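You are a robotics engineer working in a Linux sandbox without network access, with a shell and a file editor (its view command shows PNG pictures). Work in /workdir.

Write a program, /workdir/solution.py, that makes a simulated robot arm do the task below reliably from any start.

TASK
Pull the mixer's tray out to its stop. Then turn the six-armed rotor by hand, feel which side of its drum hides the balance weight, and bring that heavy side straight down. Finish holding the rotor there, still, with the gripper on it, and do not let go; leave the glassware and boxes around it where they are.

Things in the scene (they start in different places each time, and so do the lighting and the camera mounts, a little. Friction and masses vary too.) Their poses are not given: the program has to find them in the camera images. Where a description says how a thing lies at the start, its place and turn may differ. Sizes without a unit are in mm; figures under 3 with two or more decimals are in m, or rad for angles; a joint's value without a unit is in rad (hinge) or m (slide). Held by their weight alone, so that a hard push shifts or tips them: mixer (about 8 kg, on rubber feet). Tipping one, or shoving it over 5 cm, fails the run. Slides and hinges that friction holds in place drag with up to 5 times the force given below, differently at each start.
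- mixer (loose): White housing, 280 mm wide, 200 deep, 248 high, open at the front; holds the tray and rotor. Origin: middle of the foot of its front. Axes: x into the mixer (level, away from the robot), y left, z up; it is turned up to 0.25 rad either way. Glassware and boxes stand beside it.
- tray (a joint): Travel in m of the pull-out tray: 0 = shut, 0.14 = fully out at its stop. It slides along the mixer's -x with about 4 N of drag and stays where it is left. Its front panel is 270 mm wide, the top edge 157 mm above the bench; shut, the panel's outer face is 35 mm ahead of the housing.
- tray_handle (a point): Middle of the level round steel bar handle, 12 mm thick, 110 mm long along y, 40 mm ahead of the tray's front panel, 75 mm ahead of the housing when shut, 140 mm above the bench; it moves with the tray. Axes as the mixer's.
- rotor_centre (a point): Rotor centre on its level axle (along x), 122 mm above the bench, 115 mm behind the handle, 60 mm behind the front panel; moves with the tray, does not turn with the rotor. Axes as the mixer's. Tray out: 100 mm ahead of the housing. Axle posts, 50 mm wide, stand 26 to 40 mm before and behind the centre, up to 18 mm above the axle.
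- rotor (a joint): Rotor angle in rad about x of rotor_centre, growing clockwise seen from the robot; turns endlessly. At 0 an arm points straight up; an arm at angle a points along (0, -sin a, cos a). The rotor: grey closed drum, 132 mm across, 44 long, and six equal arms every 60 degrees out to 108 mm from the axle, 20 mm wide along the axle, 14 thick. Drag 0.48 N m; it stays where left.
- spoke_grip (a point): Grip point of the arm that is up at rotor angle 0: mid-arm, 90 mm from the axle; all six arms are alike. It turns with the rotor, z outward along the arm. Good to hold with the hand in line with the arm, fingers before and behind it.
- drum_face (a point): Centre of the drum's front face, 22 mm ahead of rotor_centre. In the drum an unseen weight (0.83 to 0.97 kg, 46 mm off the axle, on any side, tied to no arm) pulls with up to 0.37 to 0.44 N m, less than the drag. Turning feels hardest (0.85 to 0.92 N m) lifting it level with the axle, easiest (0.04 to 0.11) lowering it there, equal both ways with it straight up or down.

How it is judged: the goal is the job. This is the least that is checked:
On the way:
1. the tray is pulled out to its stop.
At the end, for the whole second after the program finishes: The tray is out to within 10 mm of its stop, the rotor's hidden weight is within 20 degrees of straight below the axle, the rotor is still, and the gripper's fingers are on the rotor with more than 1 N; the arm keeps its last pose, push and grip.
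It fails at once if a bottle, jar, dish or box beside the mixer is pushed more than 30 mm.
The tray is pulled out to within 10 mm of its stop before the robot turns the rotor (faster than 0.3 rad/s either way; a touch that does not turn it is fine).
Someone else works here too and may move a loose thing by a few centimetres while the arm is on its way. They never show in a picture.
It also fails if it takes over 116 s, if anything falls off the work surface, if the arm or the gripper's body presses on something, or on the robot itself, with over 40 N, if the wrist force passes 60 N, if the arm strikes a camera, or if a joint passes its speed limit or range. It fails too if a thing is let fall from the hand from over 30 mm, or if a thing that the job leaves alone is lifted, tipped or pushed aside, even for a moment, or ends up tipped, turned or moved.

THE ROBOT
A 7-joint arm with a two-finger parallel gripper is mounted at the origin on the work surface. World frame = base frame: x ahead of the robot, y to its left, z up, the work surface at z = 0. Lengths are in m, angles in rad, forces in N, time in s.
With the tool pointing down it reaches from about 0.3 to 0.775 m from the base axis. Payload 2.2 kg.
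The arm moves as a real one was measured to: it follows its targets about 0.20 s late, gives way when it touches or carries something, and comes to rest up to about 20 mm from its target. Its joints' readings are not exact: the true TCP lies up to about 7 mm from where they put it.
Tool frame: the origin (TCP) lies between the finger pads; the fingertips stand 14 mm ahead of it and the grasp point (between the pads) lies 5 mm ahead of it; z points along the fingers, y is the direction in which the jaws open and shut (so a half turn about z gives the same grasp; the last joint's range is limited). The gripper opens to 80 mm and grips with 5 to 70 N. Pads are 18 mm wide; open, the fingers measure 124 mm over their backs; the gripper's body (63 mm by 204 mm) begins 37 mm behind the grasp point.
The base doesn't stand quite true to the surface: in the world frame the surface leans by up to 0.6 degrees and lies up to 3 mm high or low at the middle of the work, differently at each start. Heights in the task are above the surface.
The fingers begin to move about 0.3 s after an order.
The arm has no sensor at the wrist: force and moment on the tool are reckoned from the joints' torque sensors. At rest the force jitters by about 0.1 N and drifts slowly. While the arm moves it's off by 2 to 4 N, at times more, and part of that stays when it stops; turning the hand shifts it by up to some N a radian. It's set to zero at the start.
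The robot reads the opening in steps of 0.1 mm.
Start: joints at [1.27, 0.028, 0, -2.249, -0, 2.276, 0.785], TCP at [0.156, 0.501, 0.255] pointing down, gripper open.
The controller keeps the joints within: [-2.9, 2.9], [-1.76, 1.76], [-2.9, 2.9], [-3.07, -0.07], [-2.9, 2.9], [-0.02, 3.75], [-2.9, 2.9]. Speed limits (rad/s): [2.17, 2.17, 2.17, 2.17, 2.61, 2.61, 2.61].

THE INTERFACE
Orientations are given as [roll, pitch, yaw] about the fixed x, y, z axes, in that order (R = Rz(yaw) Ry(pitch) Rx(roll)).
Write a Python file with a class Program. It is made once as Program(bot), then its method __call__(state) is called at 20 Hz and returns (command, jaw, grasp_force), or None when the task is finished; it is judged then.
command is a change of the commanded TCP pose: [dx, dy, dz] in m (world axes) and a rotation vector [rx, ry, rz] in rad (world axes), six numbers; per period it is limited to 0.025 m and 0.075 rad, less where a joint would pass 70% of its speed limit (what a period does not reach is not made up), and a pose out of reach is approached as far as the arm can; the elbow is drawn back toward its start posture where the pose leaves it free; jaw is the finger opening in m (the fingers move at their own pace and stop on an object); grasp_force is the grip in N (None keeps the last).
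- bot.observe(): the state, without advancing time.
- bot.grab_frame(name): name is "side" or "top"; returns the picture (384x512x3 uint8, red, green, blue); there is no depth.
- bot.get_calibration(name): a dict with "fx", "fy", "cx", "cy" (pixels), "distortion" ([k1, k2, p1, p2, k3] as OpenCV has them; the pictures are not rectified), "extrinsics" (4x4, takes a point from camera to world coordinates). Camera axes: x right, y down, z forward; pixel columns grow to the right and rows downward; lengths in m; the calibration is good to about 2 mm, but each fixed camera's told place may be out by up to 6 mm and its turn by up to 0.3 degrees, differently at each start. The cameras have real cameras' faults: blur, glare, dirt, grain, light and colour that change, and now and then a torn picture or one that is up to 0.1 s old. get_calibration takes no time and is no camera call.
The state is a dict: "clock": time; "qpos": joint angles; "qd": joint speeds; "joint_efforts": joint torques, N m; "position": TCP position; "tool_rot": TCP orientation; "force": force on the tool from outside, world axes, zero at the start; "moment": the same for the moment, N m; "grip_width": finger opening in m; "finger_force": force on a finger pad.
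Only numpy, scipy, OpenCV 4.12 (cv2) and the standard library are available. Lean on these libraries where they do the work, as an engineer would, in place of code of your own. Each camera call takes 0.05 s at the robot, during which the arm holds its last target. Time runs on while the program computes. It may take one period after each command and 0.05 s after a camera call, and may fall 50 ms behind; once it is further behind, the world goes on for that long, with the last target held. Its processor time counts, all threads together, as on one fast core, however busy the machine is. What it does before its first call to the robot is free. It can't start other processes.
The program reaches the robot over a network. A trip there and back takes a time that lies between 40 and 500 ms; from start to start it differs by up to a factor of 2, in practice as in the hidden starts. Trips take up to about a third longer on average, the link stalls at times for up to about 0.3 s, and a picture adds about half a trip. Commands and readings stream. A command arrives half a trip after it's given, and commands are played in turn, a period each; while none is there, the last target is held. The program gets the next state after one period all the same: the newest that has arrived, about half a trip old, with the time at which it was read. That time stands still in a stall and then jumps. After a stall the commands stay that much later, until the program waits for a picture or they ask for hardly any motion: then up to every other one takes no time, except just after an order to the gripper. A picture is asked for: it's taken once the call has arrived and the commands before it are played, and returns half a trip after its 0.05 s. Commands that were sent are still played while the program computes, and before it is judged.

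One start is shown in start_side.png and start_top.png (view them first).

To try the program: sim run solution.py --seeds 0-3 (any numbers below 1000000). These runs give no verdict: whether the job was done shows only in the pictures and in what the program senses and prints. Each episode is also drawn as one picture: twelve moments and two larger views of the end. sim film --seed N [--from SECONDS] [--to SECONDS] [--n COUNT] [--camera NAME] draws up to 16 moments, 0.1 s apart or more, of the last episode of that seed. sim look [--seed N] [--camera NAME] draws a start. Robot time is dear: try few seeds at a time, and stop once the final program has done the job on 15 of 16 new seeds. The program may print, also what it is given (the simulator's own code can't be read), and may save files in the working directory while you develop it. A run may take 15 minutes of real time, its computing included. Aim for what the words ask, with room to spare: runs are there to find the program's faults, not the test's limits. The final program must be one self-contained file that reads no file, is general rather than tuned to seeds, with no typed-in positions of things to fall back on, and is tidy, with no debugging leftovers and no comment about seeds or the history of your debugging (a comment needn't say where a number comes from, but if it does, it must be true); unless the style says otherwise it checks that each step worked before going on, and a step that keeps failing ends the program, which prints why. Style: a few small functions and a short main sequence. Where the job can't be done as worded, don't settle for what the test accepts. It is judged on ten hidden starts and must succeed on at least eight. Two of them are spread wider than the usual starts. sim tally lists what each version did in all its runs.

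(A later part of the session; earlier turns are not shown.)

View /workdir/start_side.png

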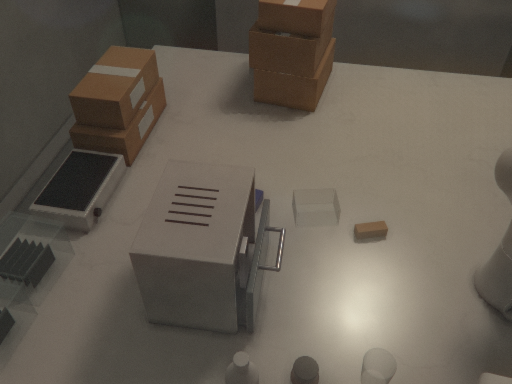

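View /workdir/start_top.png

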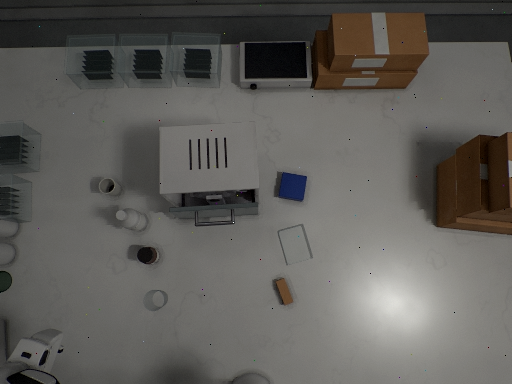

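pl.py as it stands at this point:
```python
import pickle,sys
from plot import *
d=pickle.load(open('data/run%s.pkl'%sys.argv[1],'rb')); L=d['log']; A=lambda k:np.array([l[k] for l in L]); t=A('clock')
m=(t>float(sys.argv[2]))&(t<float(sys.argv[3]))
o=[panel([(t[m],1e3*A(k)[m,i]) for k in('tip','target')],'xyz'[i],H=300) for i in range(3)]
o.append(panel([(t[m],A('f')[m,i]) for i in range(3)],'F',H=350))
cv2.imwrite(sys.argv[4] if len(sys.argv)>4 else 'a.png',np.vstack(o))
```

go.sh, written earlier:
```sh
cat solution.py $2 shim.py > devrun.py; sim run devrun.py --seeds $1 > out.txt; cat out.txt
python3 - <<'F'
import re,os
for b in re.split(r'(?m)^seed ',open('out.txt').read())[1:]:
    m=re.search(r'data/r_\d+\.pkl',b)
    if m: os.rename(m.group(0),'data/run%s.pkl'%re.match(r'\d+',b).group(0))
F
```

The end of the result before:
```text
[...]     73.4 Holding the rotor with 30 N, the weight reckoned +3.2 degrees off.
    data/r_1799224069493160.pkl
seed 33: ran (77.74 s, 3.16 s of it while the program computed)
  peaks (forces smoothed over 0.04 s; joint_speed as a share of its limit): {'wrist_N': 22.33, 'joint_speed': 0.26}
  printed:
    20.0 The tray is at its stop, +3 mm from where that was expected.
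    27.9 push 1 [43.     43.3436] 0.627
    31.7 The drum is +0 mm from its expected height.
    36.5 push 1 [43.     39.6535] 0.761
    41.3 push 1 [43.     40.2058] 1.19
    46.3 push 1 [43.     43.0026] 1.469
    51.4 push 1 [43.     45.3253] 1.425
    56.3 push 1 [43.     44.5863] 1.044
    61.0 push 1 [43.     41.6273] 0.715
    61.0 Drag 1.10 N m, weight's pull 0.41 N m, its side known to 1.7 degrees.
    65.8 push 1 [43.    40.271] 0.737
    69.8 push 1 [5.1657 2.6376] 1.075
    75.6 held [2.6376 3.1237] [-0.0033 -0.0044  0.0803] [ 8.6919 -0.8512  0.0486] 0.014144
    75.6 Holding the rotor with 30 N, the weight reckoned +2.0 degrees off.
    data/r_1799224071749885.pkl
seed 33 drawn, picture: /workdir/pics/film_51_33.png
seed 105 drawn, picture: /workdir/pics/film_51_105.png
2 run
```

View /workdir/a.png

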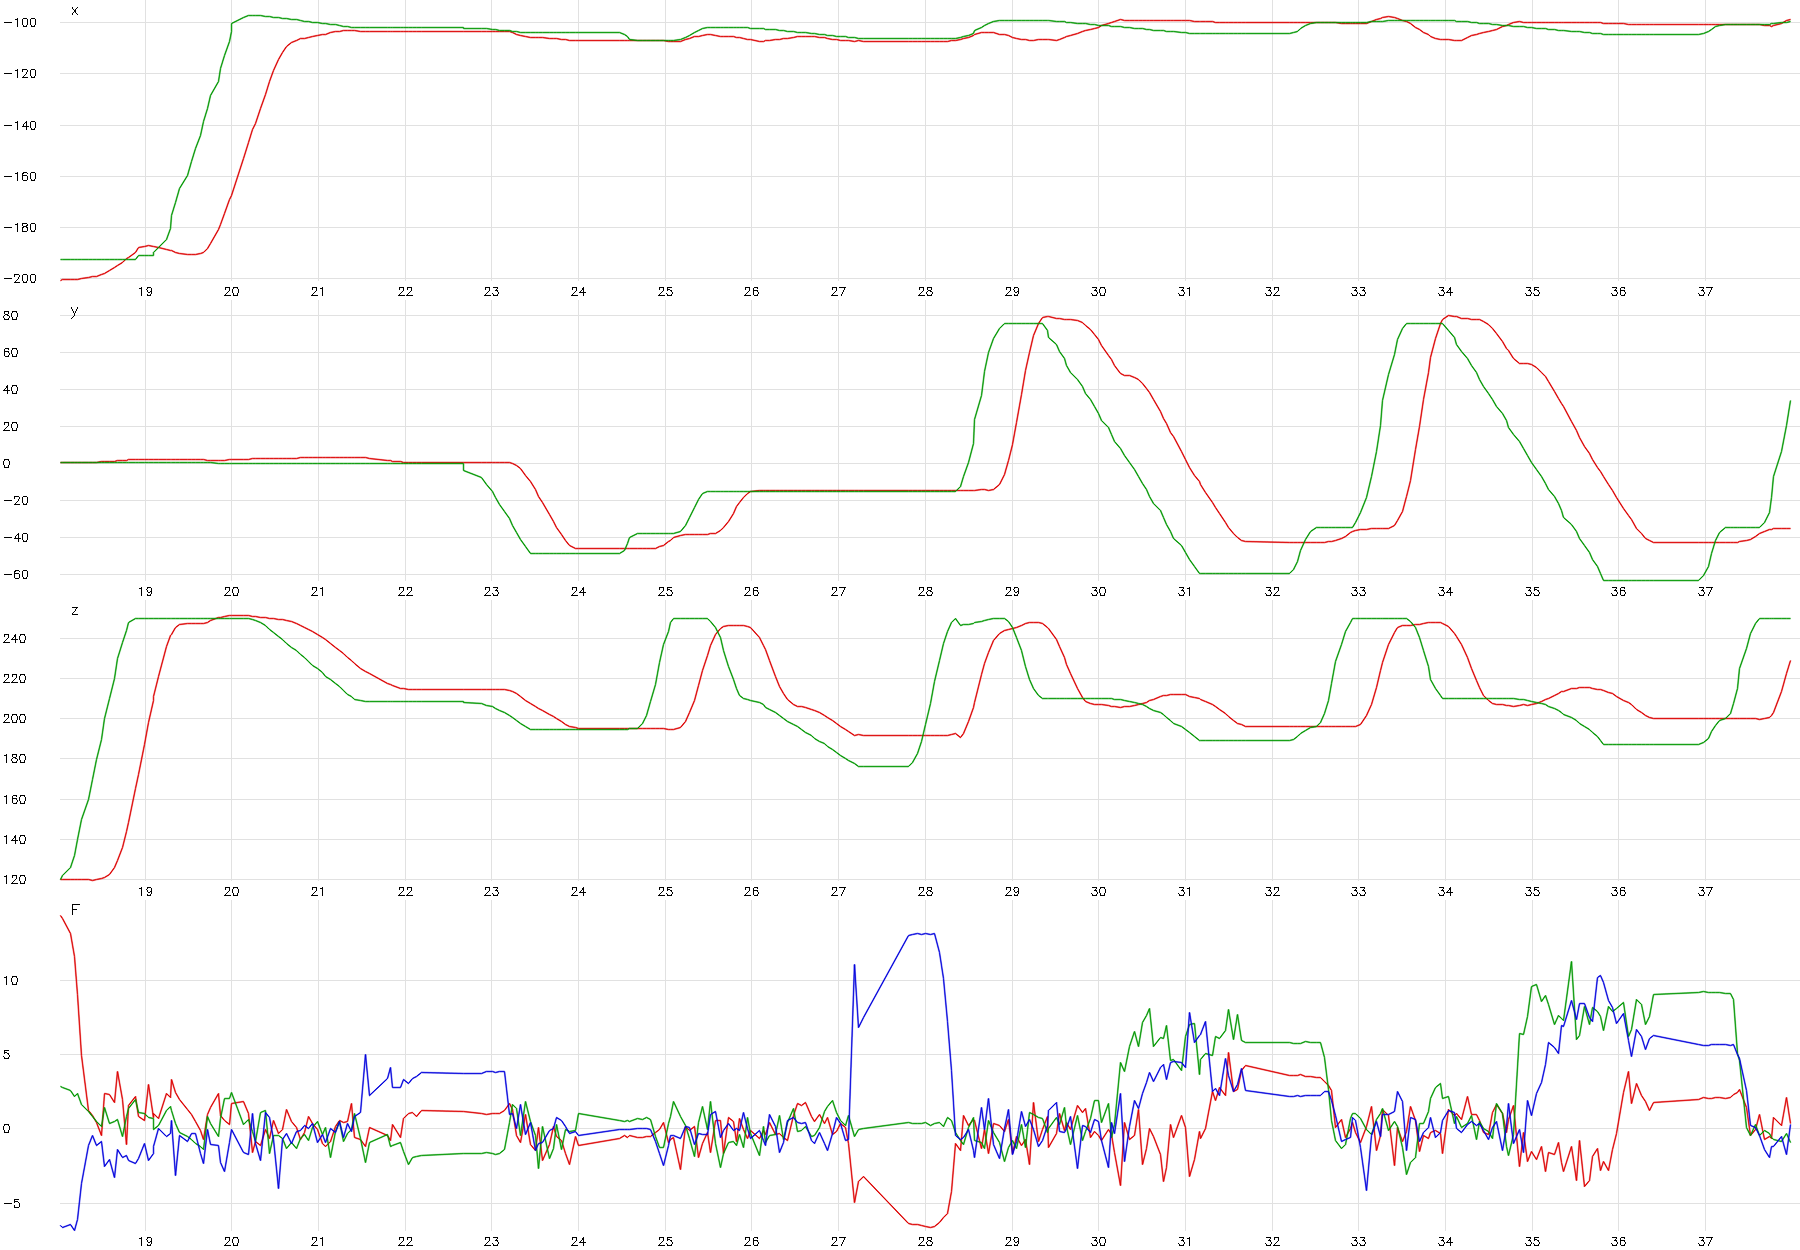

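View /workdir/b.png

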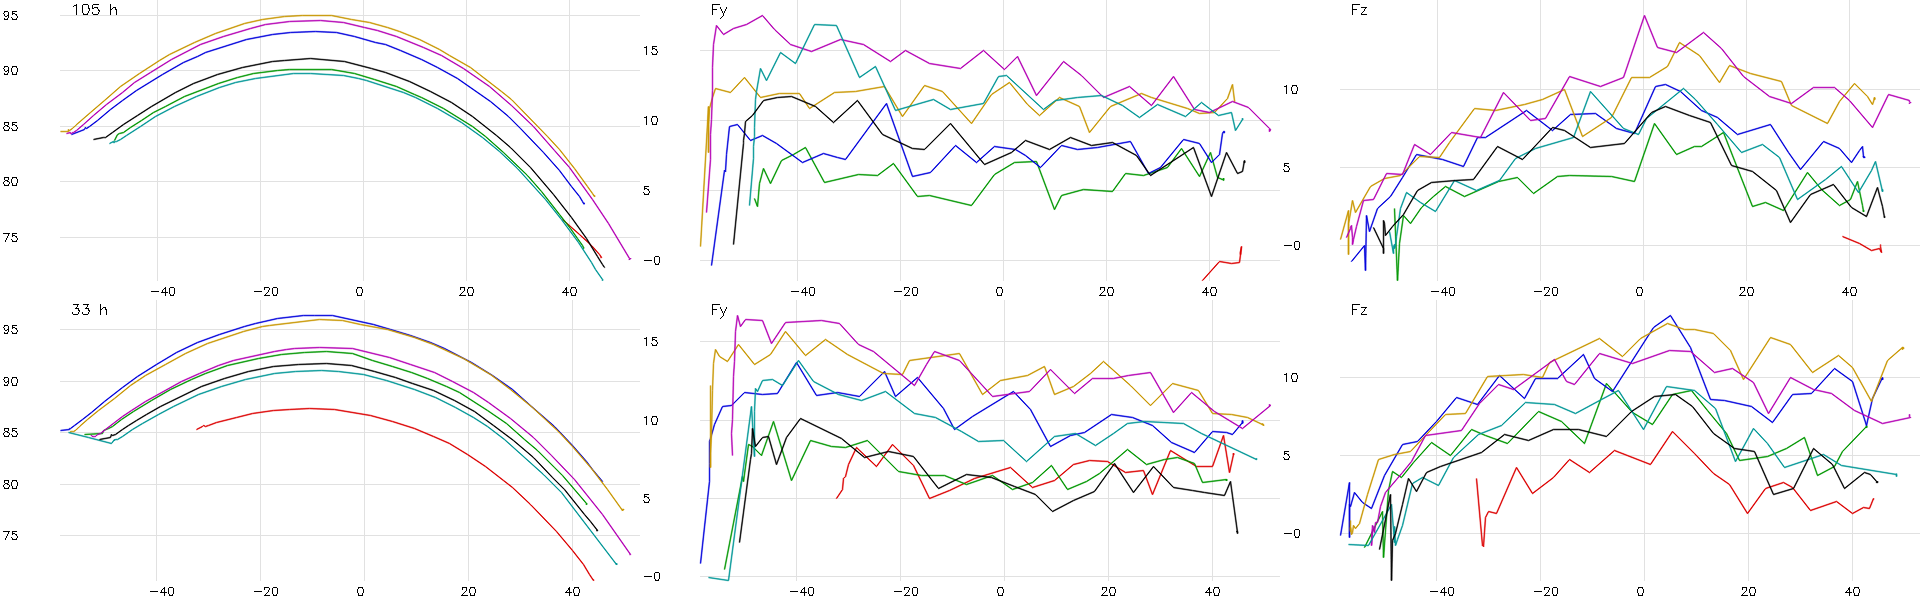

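```bash
cd /workdir; sim run solution.py --seeds 200-207 | grep -v drawn
```

```text
seed 200: ran (82.47 s, 2.73 s of it while the program computed)
  peaks (forces smoothed over 0.04 s; joint_speed as a share of its limit): {'wrist_N': 20.42, 'joint_speed': 0.2}
  printed:
    The tray is at its stop, +5 mm from where that was expected.
    The drum is +1 mm from its expected height.
    Drag 1.08 N m, weight's pull 0.36 N m, its side known to 1.3 degrees.
    Holding the rotor with 30 N, the weight reckoned +0.1 degrees off.
seed 201: ran (79.85 s, 2.9 s of it while the program computed)
  peaks (forces smoothed over 0.04 s; joint_speed as a share of its limit): {'wrist_N': 20.18, 'joint_speed': 0.34}
  printed:
    The tray is at its stop, -0 mm from where that was expected.
    The drum is -1 mm from its expected height.
    Drag 1.10 N m, weight's pull 0.42 N m, its side known to 0.8 degrees.
    Holding the rotor with 29 N, the weight reckoned -7.1 degrees off.
seed 202: ran (81.71 s, 3.74 s of it while the program computed)
  peaks (forces smoothed over 0.04 s; joint_speed as a share of its limit): {'wrist_N': 21.46, 'joint_speed': 0.3}
  printed:
    The tray is at its stop, -1 mm from where that was expected.
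    The drum is -1 mm from its expected height.
    Drag 1.11 N m, weight's pull 0.44 N m, its side known to 1.5 degrees.
    Holding the rotor with 29 N, the weight reckoned +0.3 degrees off.
seed 203: ran (74.94 s, 2.86 s of it while the program computed)
  peaks (forces smoothed over 0.04 s; joint_speed as a share of its limit): {'wrist_N': 16.22, 'joint_speed': 0.3}
  printed:
    The tray is at its stop, +3 mm from where that was expected.
    The drum is +3 mm from its expected height.
    Drag 0.94 N m, weight's pull 0.40 N m, its side known to 2.1 degrees.
    Holding the rotor with 30 N, the weight reckoned +2.0 degrees off.
seed 204: ran (74.47 s, 2.71 s of it while the program computed)
  peaks (forces smoothed over 0.04 s; joint_speed as a share of its limit): {'wrist_N': 19.51, 'joint_speed': 0.23}
  printed:
    The tray is at its stop, +0 mm from where that was expected.
    The drum is +3 mm from its expected height.
    Drag 1.04 N m, weight's pull 0.40 N m, its side known to 0.5 degrees.
    Holding the rotor with 30 N, the weight reckoned -0.5 degrees off.
seed 205: ran (81.35 s, 3.06 s of it while the program computed)
  peaks (forces smoothed over 0.04 s; joint_speed as a share of its limit): {'wrist_N': 15.34, 'joint_speed': 0.33}
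  printed:
    The tray is at its stop, +2 mm from where that was expected.
    The drum is +1 mm from its expected height.
    Drag 0.82 N m, weight's pull 0.39 N m, its side known to 2.6 degrees.
    Holding the rotor with 29 N, the weight reckoned -7.6 degrees off.
seed 206: ran (75.96 s, 2.46 s of it while the program computed)
  peaks (forces smoothed over 0.04 s; joint_speed as a share of its limit): {'wrist_N': 22.54, 'joint_speed': 0.31}
  printed:
    The tray is at its stop, +4 mm from where that was expected.
    The drum is -2 mm from its expected height.
    Drag 1.10 N m, weight's pull 0.43 N m, its side known to 0.6 degrees.
    Holding the rotor with 30 N, the weight reckoned +3.3 degrees off.
seed 207: ran (77.63 s, 2.86 s of it while the program computed)
  peaks (forces smoothed over 0.04 s; joint_speed as a share of its limit): {'wrist_N': 21.54, 'joint_speed': 0.24}
  printed:
    The tray is at its stop, +2 mm from where that was expected.
    The drum is +4 mm from its expected height.
    Drag 0.55 N m, weight's pull 0.42 N m, its side known to 1.3 degrees.
    Holding the rotor with 29 N, the weight reckoned +1.9 degrees off.
8 run
```

```bash
cd /workdir; bash go.sh 205 dbg.py; python3 pl.py 205 54 90 a.png
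```

View /workdir/a.png

```text
seed 205: ran (82.46 s, 3.32 s of it while the program computed)
  peaks (forces smoothed over 0.04 s; joint_speed as a share of its limit): {'wrist_N': 15.33, 'joint_speed': 0.33}
  printed:
    20.5 The tray is at its stop, +2 mm from where that was expected.
    27.1 push 1 [43.     42.6354] 0.013
    30.6 The drum is +1 mm from its expected height.
    35.4 push 1 [43.     45.6796] 0.846
    40.2 push 1 [43.    42.809] 0.523
    44.9 push 1 [43.     40.6089] 0.518
    49.8 push 1 [43.     41.1155] 0.894
    55.0 push 1 [43.     43.6223] 1.171
    60.2 push 1 [43.     45.9085] 1.203
    60.2 Drag 0.86 N m, weight's pull 0.39 N m, its side known to 2.0 degrees.
    63.8 push -1 [43.     46.3709] 0.28
    68.6 push -1 [43.     45.9329] 0.387
    73.5 push -1 [43.     43.1987] 0.548
    80.0 held [16.8013 19.533 ] [-0.0033 -0.0267  0.0752] [ 7.4006 -0.9592 -1.4781] 0.014416
    80.0 Holding the rotor with 29 N, the weight reckoned -7.0 degrees off.
    data/r_1799224367395784.pkl
seed 205 drawn, picture: /workdir/pics/film_60_205.png
1 run
```

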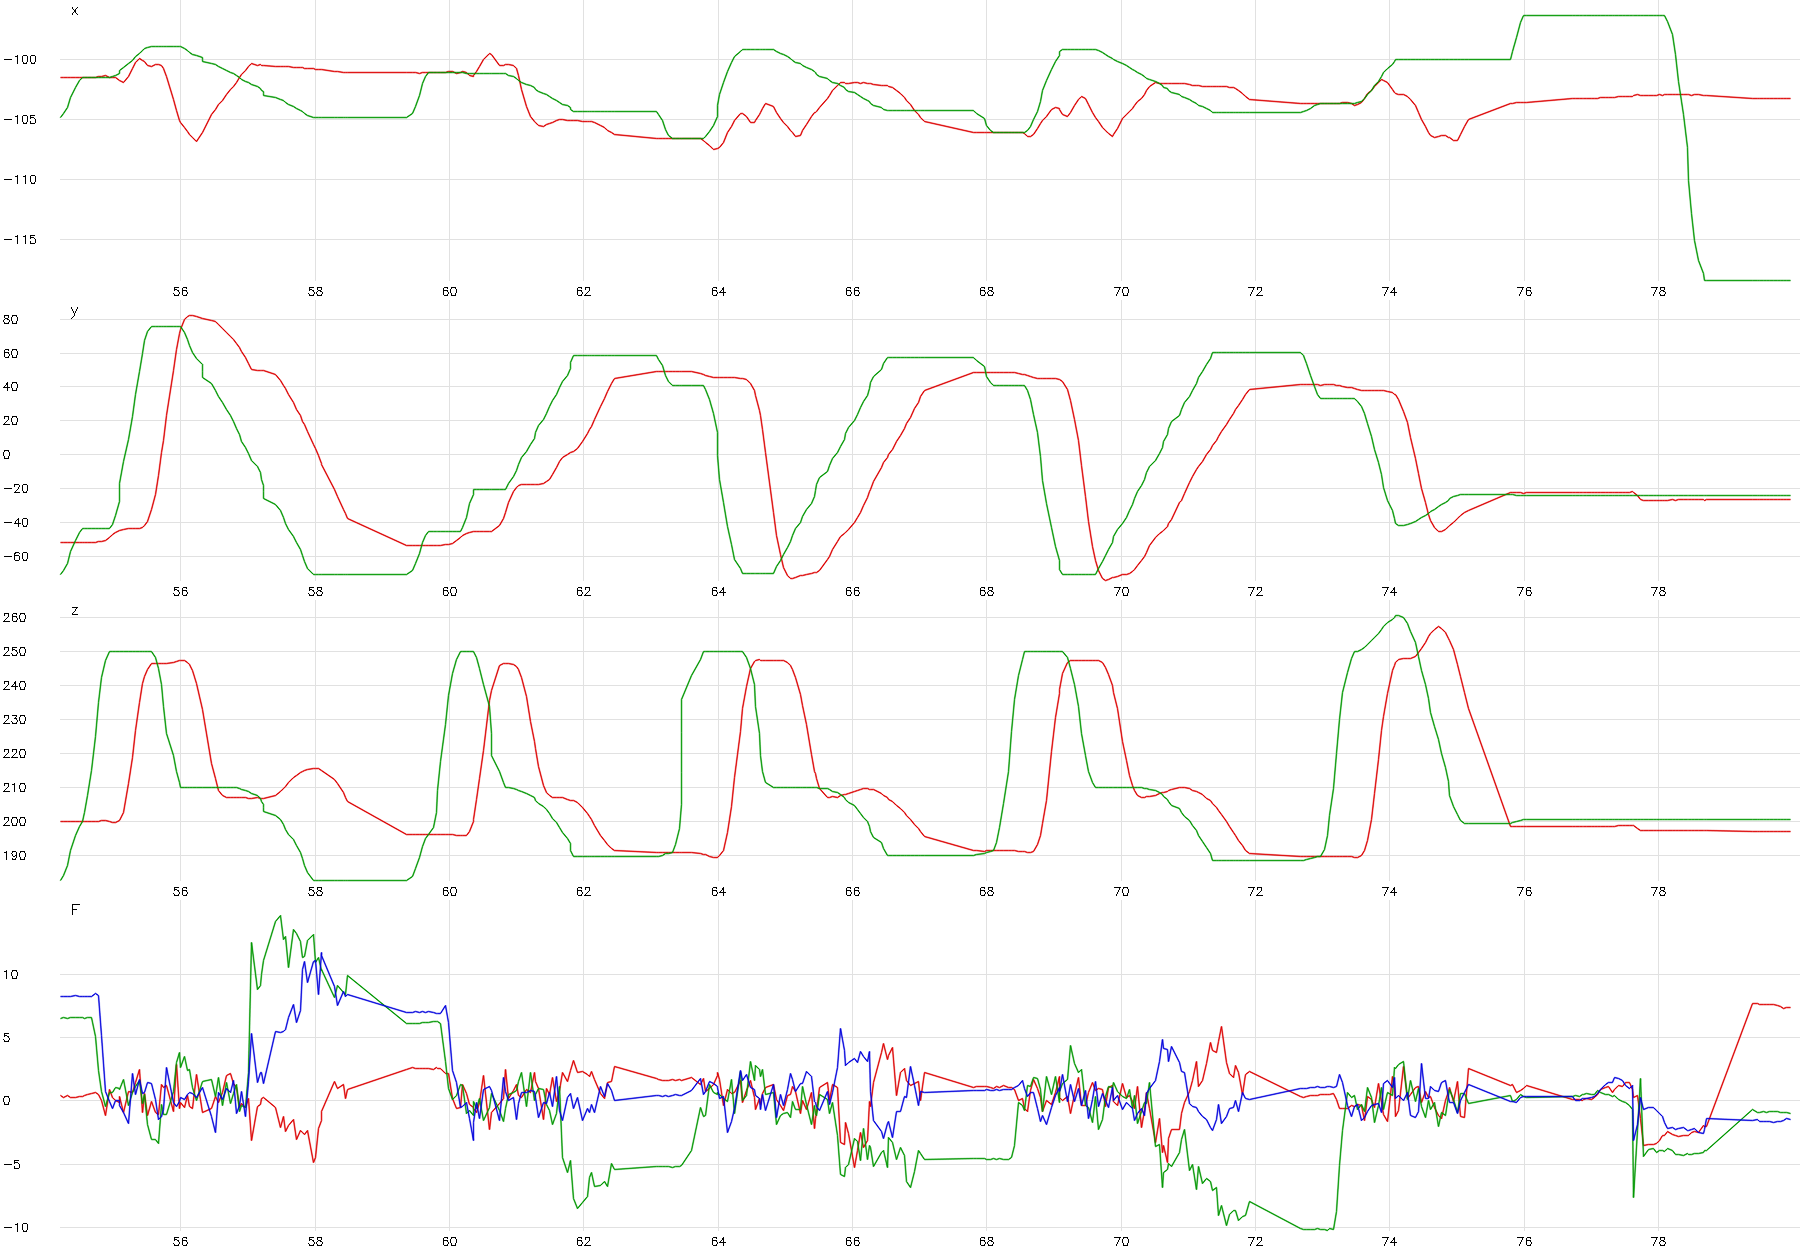

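```bash
cd /workdir; sim run solution.py --seeds 208-215 | grep -v drawn; sim tally | tail -3; python3 - <<'E'
import cv2,glob,numpy as np,os
ims=[]
for s in range(200,216):
    f=sorted(glob.glob('pics/film_*_%d.png'%s),key=os.path.getmtime)[0]
    im=cv2.imread(f)[675:,600:][20:440,60:560].copy(); cv2.putText(im,str(s),(8,28),0,.9,(0,255,255),2); ims.append(im)
cv2.imwrite('a.png',np.vstack([np.hstack(ims[i:i+4]) for i in range(0,16,4)]))
E
```

View /workdir/a.png

```text
seed 208: ran (79.13 s, 3.23 s of it while the program computed)
  peaks (forces smoothed over 0.04 s; joint_speed as a share of its limit): {'wrist_N': 17.81, 'joint_speed': 0.23}
  printed:
    The tray is at its stop, -1 mm from where that was expected.
    The drum is +2 mm from its expected height.
    Drag 0.98 N m, weight's pull 0.42 N m, its side known to 1.7 degrees.
    Holding the rotor with 30 N, the weight reckoned +3.7 degrees off.
seed 209: ran (78.23 s, 3.2 s of it while the program computed)
  peaks (forces smoothed over 0.04 s; joint_speed as a share of its limit): {'wrist_N': 22.9, 'joint_speed': 0.23}
  printed:
    The tray is at its stop, -1 mm from where that was expected.
    The drum is +2 mm from its expected height.
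    Drag 0.84 N m, weight's pull 0.43 N m, its side known to 1.1 degrees.
    Holding the rotor with 29 N, the weight reckoned +0.5 degrees off.
seed 210: ran (86.17 s, 3.6 s of it while the program computed)
  peaks (forces smoothed over 0.04 s; joint_speed as a share of its limit): {'wrist_N': 20.79, 'joint_speed': 0.26}
  printed:
    The tray is at its stop, -0 mm from where that was expected.
    The drum is -0 mm from its expected height.
    Drag 1.06 N m, weight's pull 0.39 N m, its side known to 2.0 degrees.
    Holding the rotor with 30 N, the weight reckoned -1.7 degrees off.
seed 211: ran (71.73 s, 2.88 s of it while the program computed)
  peaks (forces smoothed over 0.04 s; joint_speed as a share of its limit): {'wrist_N': 24.38, 'joint_speed': 0.24}
  printed:
    The tray is at its stop, +5 mm from where that was expected.
    The drum is +0 mm from its expected height.
    Drag 1.06 N m, weight's pull 0.41 N m, its side known to 1.3 degrees.
    Holding the rotor with 30 N, the weight reckoned +2.1 degrees off.
seed 212: ran (76.93 s, 2.52 s of it while the program computed)
  peaks (forces smoothed over 0.04 s; joint_speed as a share of its limit): {'wrist_N': 18.7, 'joint_speed': 0.28}
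  printed:
    The tray is at its stop, -1 mm from where that was expected.
    The drum is +3 mm from its expected height.
    Drag 1.03 N m, weight's pull 0.42 N m, its side known to 1.9 degrees.
    Holding the rotor with 29 N, the weight reckoned -2.9 degrees off.
seed 213: ran (69.88 s, 2.63 s of it while the program computed)
  peaks (forces smoothed over 0.04 s; joint_speed as a share of its limit): {'wrist_N': 25.09, 'joint_speed': 0.34}
  printed:
    The tray is at its stop, +6 mm from where that was expected.
    The drum is +1 mm from its expected height.
    Drag 1.06 N m, weight's pull 0.38 N m, its side known to 1.6 degrees.
    Holding the rotor with 30 N, the weight reckoned +2.5 degrees off.
seed 214: ran (71.36 s, 2.94 s of it while the program computed)
  peaks (forces smoothed over 0.04 s; joint_speed as a share of its limit): {'wrist_N': 23.64, 'joint_speed': 0.28}
  printed:
    The tray is at its stop, -0 mm from where that was expected.
    The drum is +1 mm from its expected height.
    Drag 0.61 N m, weight's pull 0.38 N m, its side known to 1.5 degrees.
    Holding the rotor with 29 N, the weight reckoned +0.3 degrees off.
seed 215: ran (76.38 s, 2.76 s of it while the program computed)
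  peaks (forces smoothed over 0.04 s; joint_speed as a share of its limit): {'wrist_N': 17.38, 'joint_speed': 0.29}
  printed:
    The tray is at its stop, -3 mm from where that was expected.
    The drum is +1 mm from its expected height.
    Drag 0.64 N m, weight's pull 0.42 N m, its side known to 3.5 degrees.
    Holding the rotor with 29 N, the weight reckoned -0.7 degrees off.
8 run
version 11, devrun.py: 1 runs, on seeds 105; peak wrist force 18 N, highest fall 0 mm, largest shift of a thing to be left alone 0 mm
version 12, devrun.py: 3 runs, on seeds 33,105,205; peak wrist force 22 N, highest fall 0 mm, largest shift of a thing to be left alone 0 mm
version 13, solution.py as it stands: 16 runs, on seeds 200-215; peak wrist force 25 N, highest fall 0 mm, largest shift of a thing to be left alone 0 mm
```

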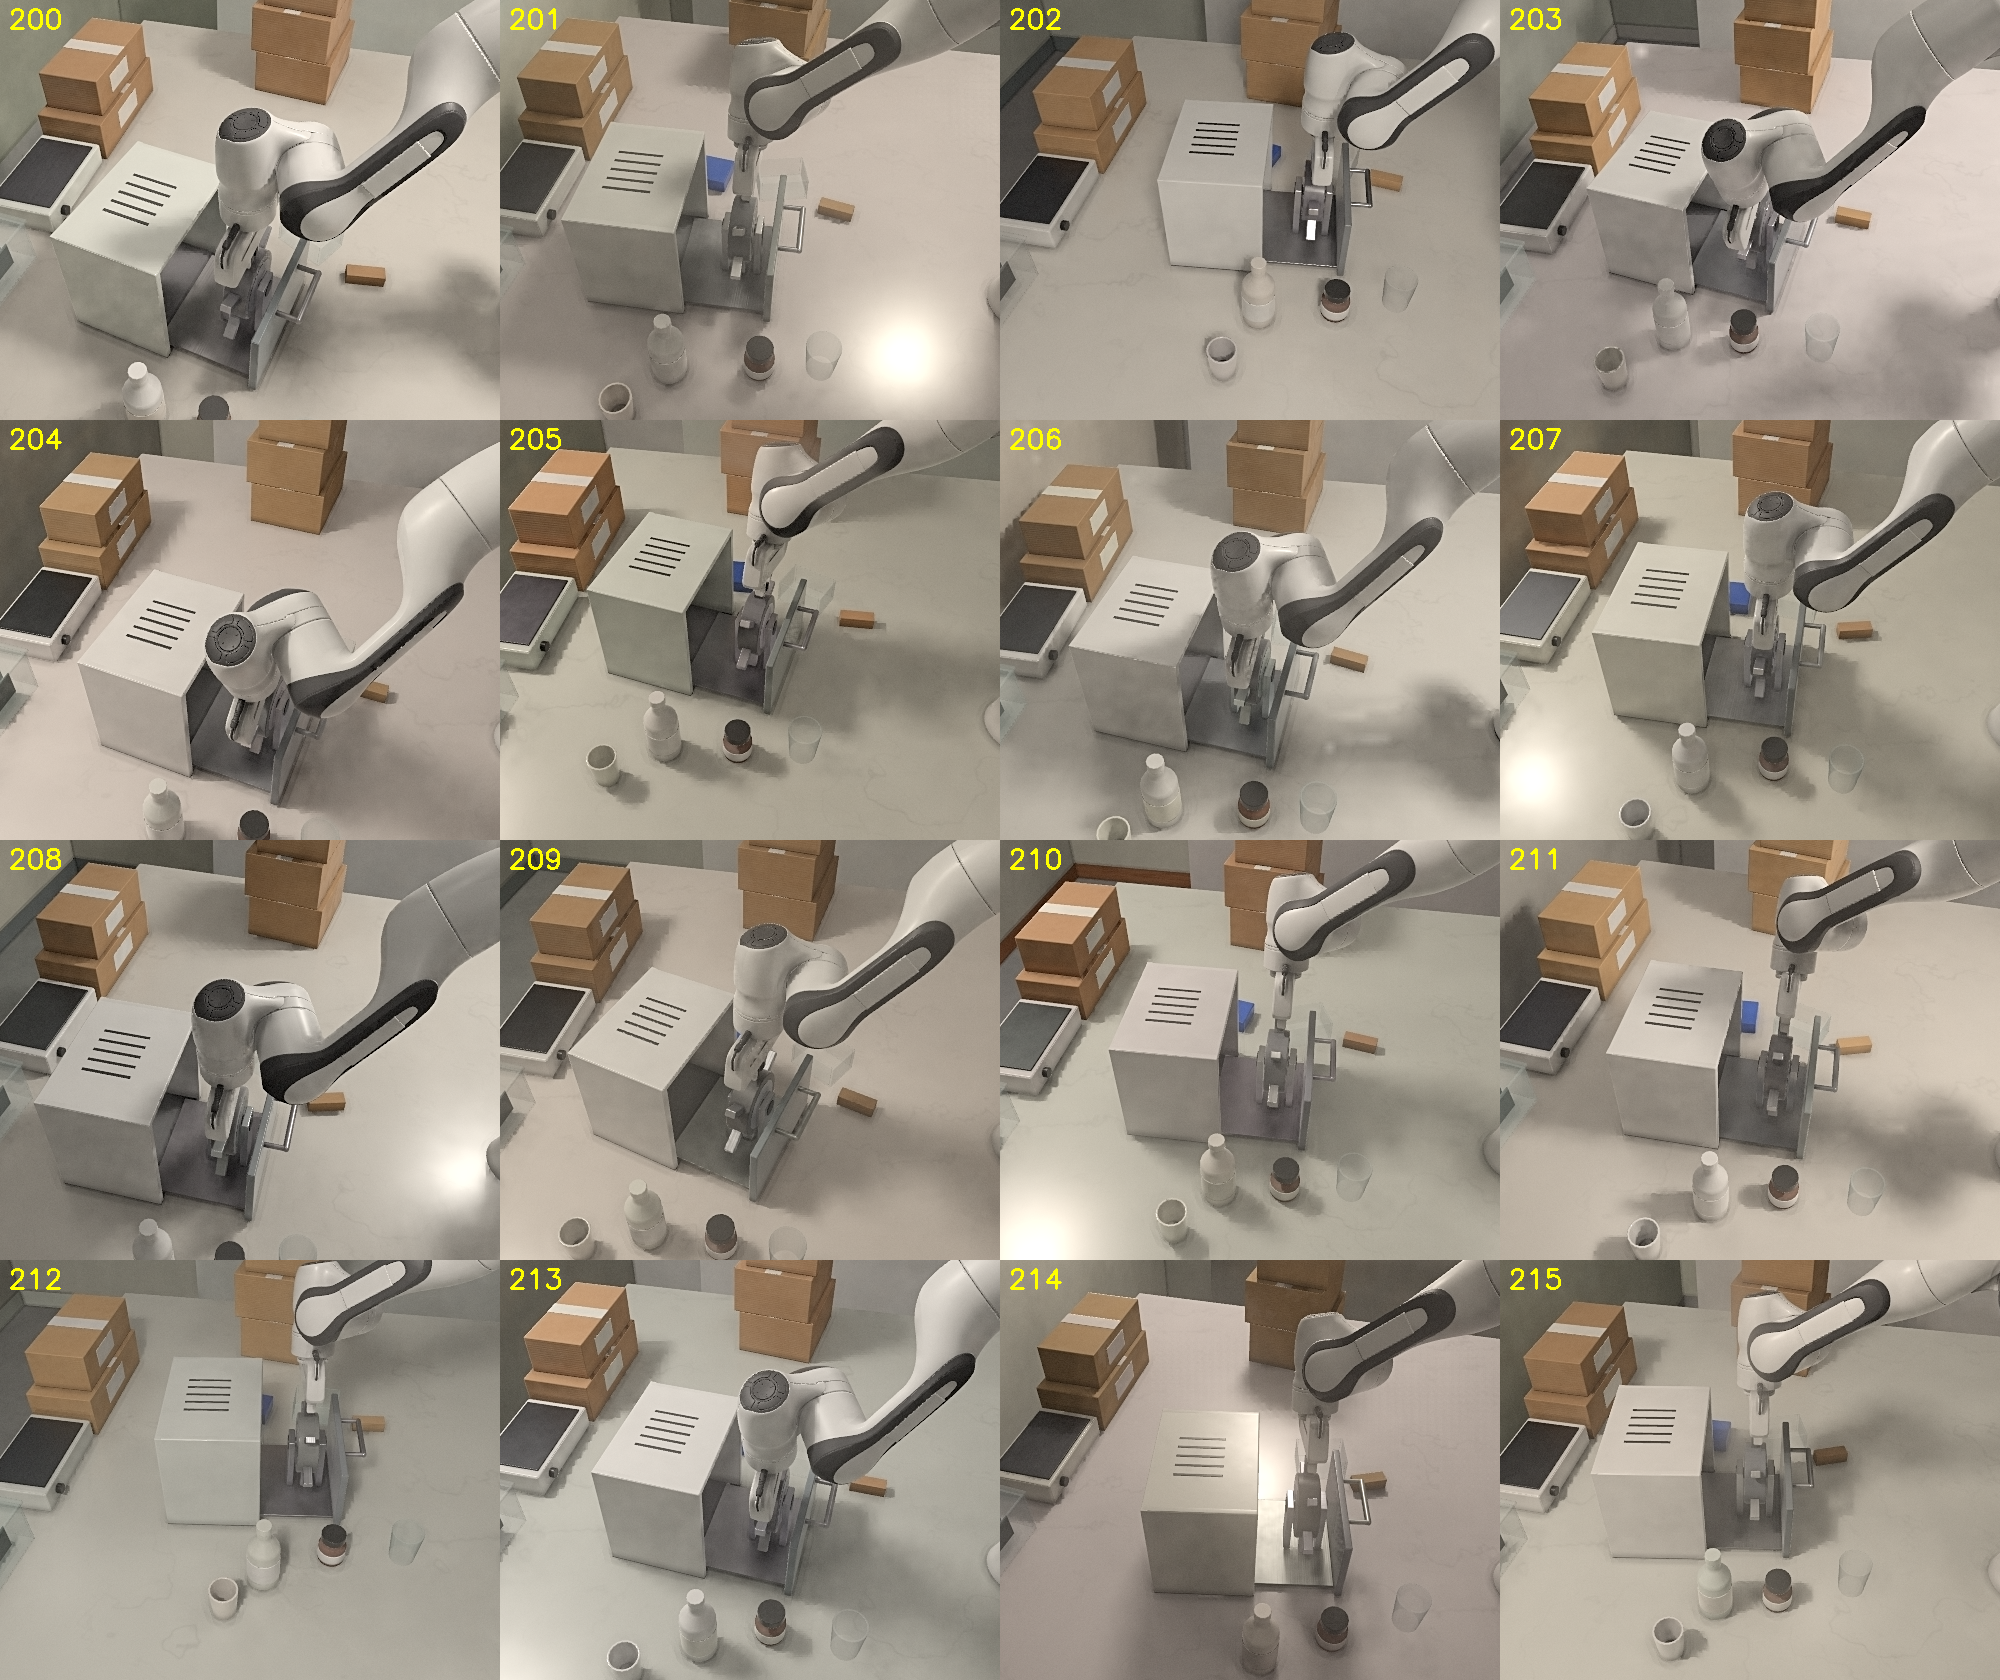

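```bash
cd /workdir; rm -rf data __pycache__ a.png b.png m_side.png m_top.png out.txt go.sh grab.py dev.py vis.py exp1.py plot.py shim.py devrun.py pl.py tq.py tray.py track.py path.py feet.py rev.py dbg.py solution_dev.py; ls; grep -n -e print -e seed -e "open(" solution.py; sim tally | tail -1
```

```text
pics
solution.py
start_side.png
start_top.png
66:            print(f"Trying again: {failure}.")
151:                print(f"The mixer has shifted {1000 * np.hypot(*shift[:2]):.0f} mm and turned {shift[2]:.3f} rad.")
314:    print(f"The tray is at its stop, {1000 * error:+.0f} mm from where that was expected.")
426:    print(f"The drum is {1000 * error:+.0f} mm from its expected height.")
447:        print(f"Drag {drag:.2f} N m, weight's pull {pull:.2f} N m, its side known to {doubt:.1f} degrees.")
507:    print(f"Holding the rotor with {hand.state['finger_force']:.0f} N, the weight reckoned {error:+.1f} degrees off.")
522:            print(f"Stopped: {failure}.")
version 13, solution.py as it stands: 16 runs, on seeds 200-215; peak wrist force 25 N, highest fall 0 mm, largest shift of a thing to be left alone 0 mm
```

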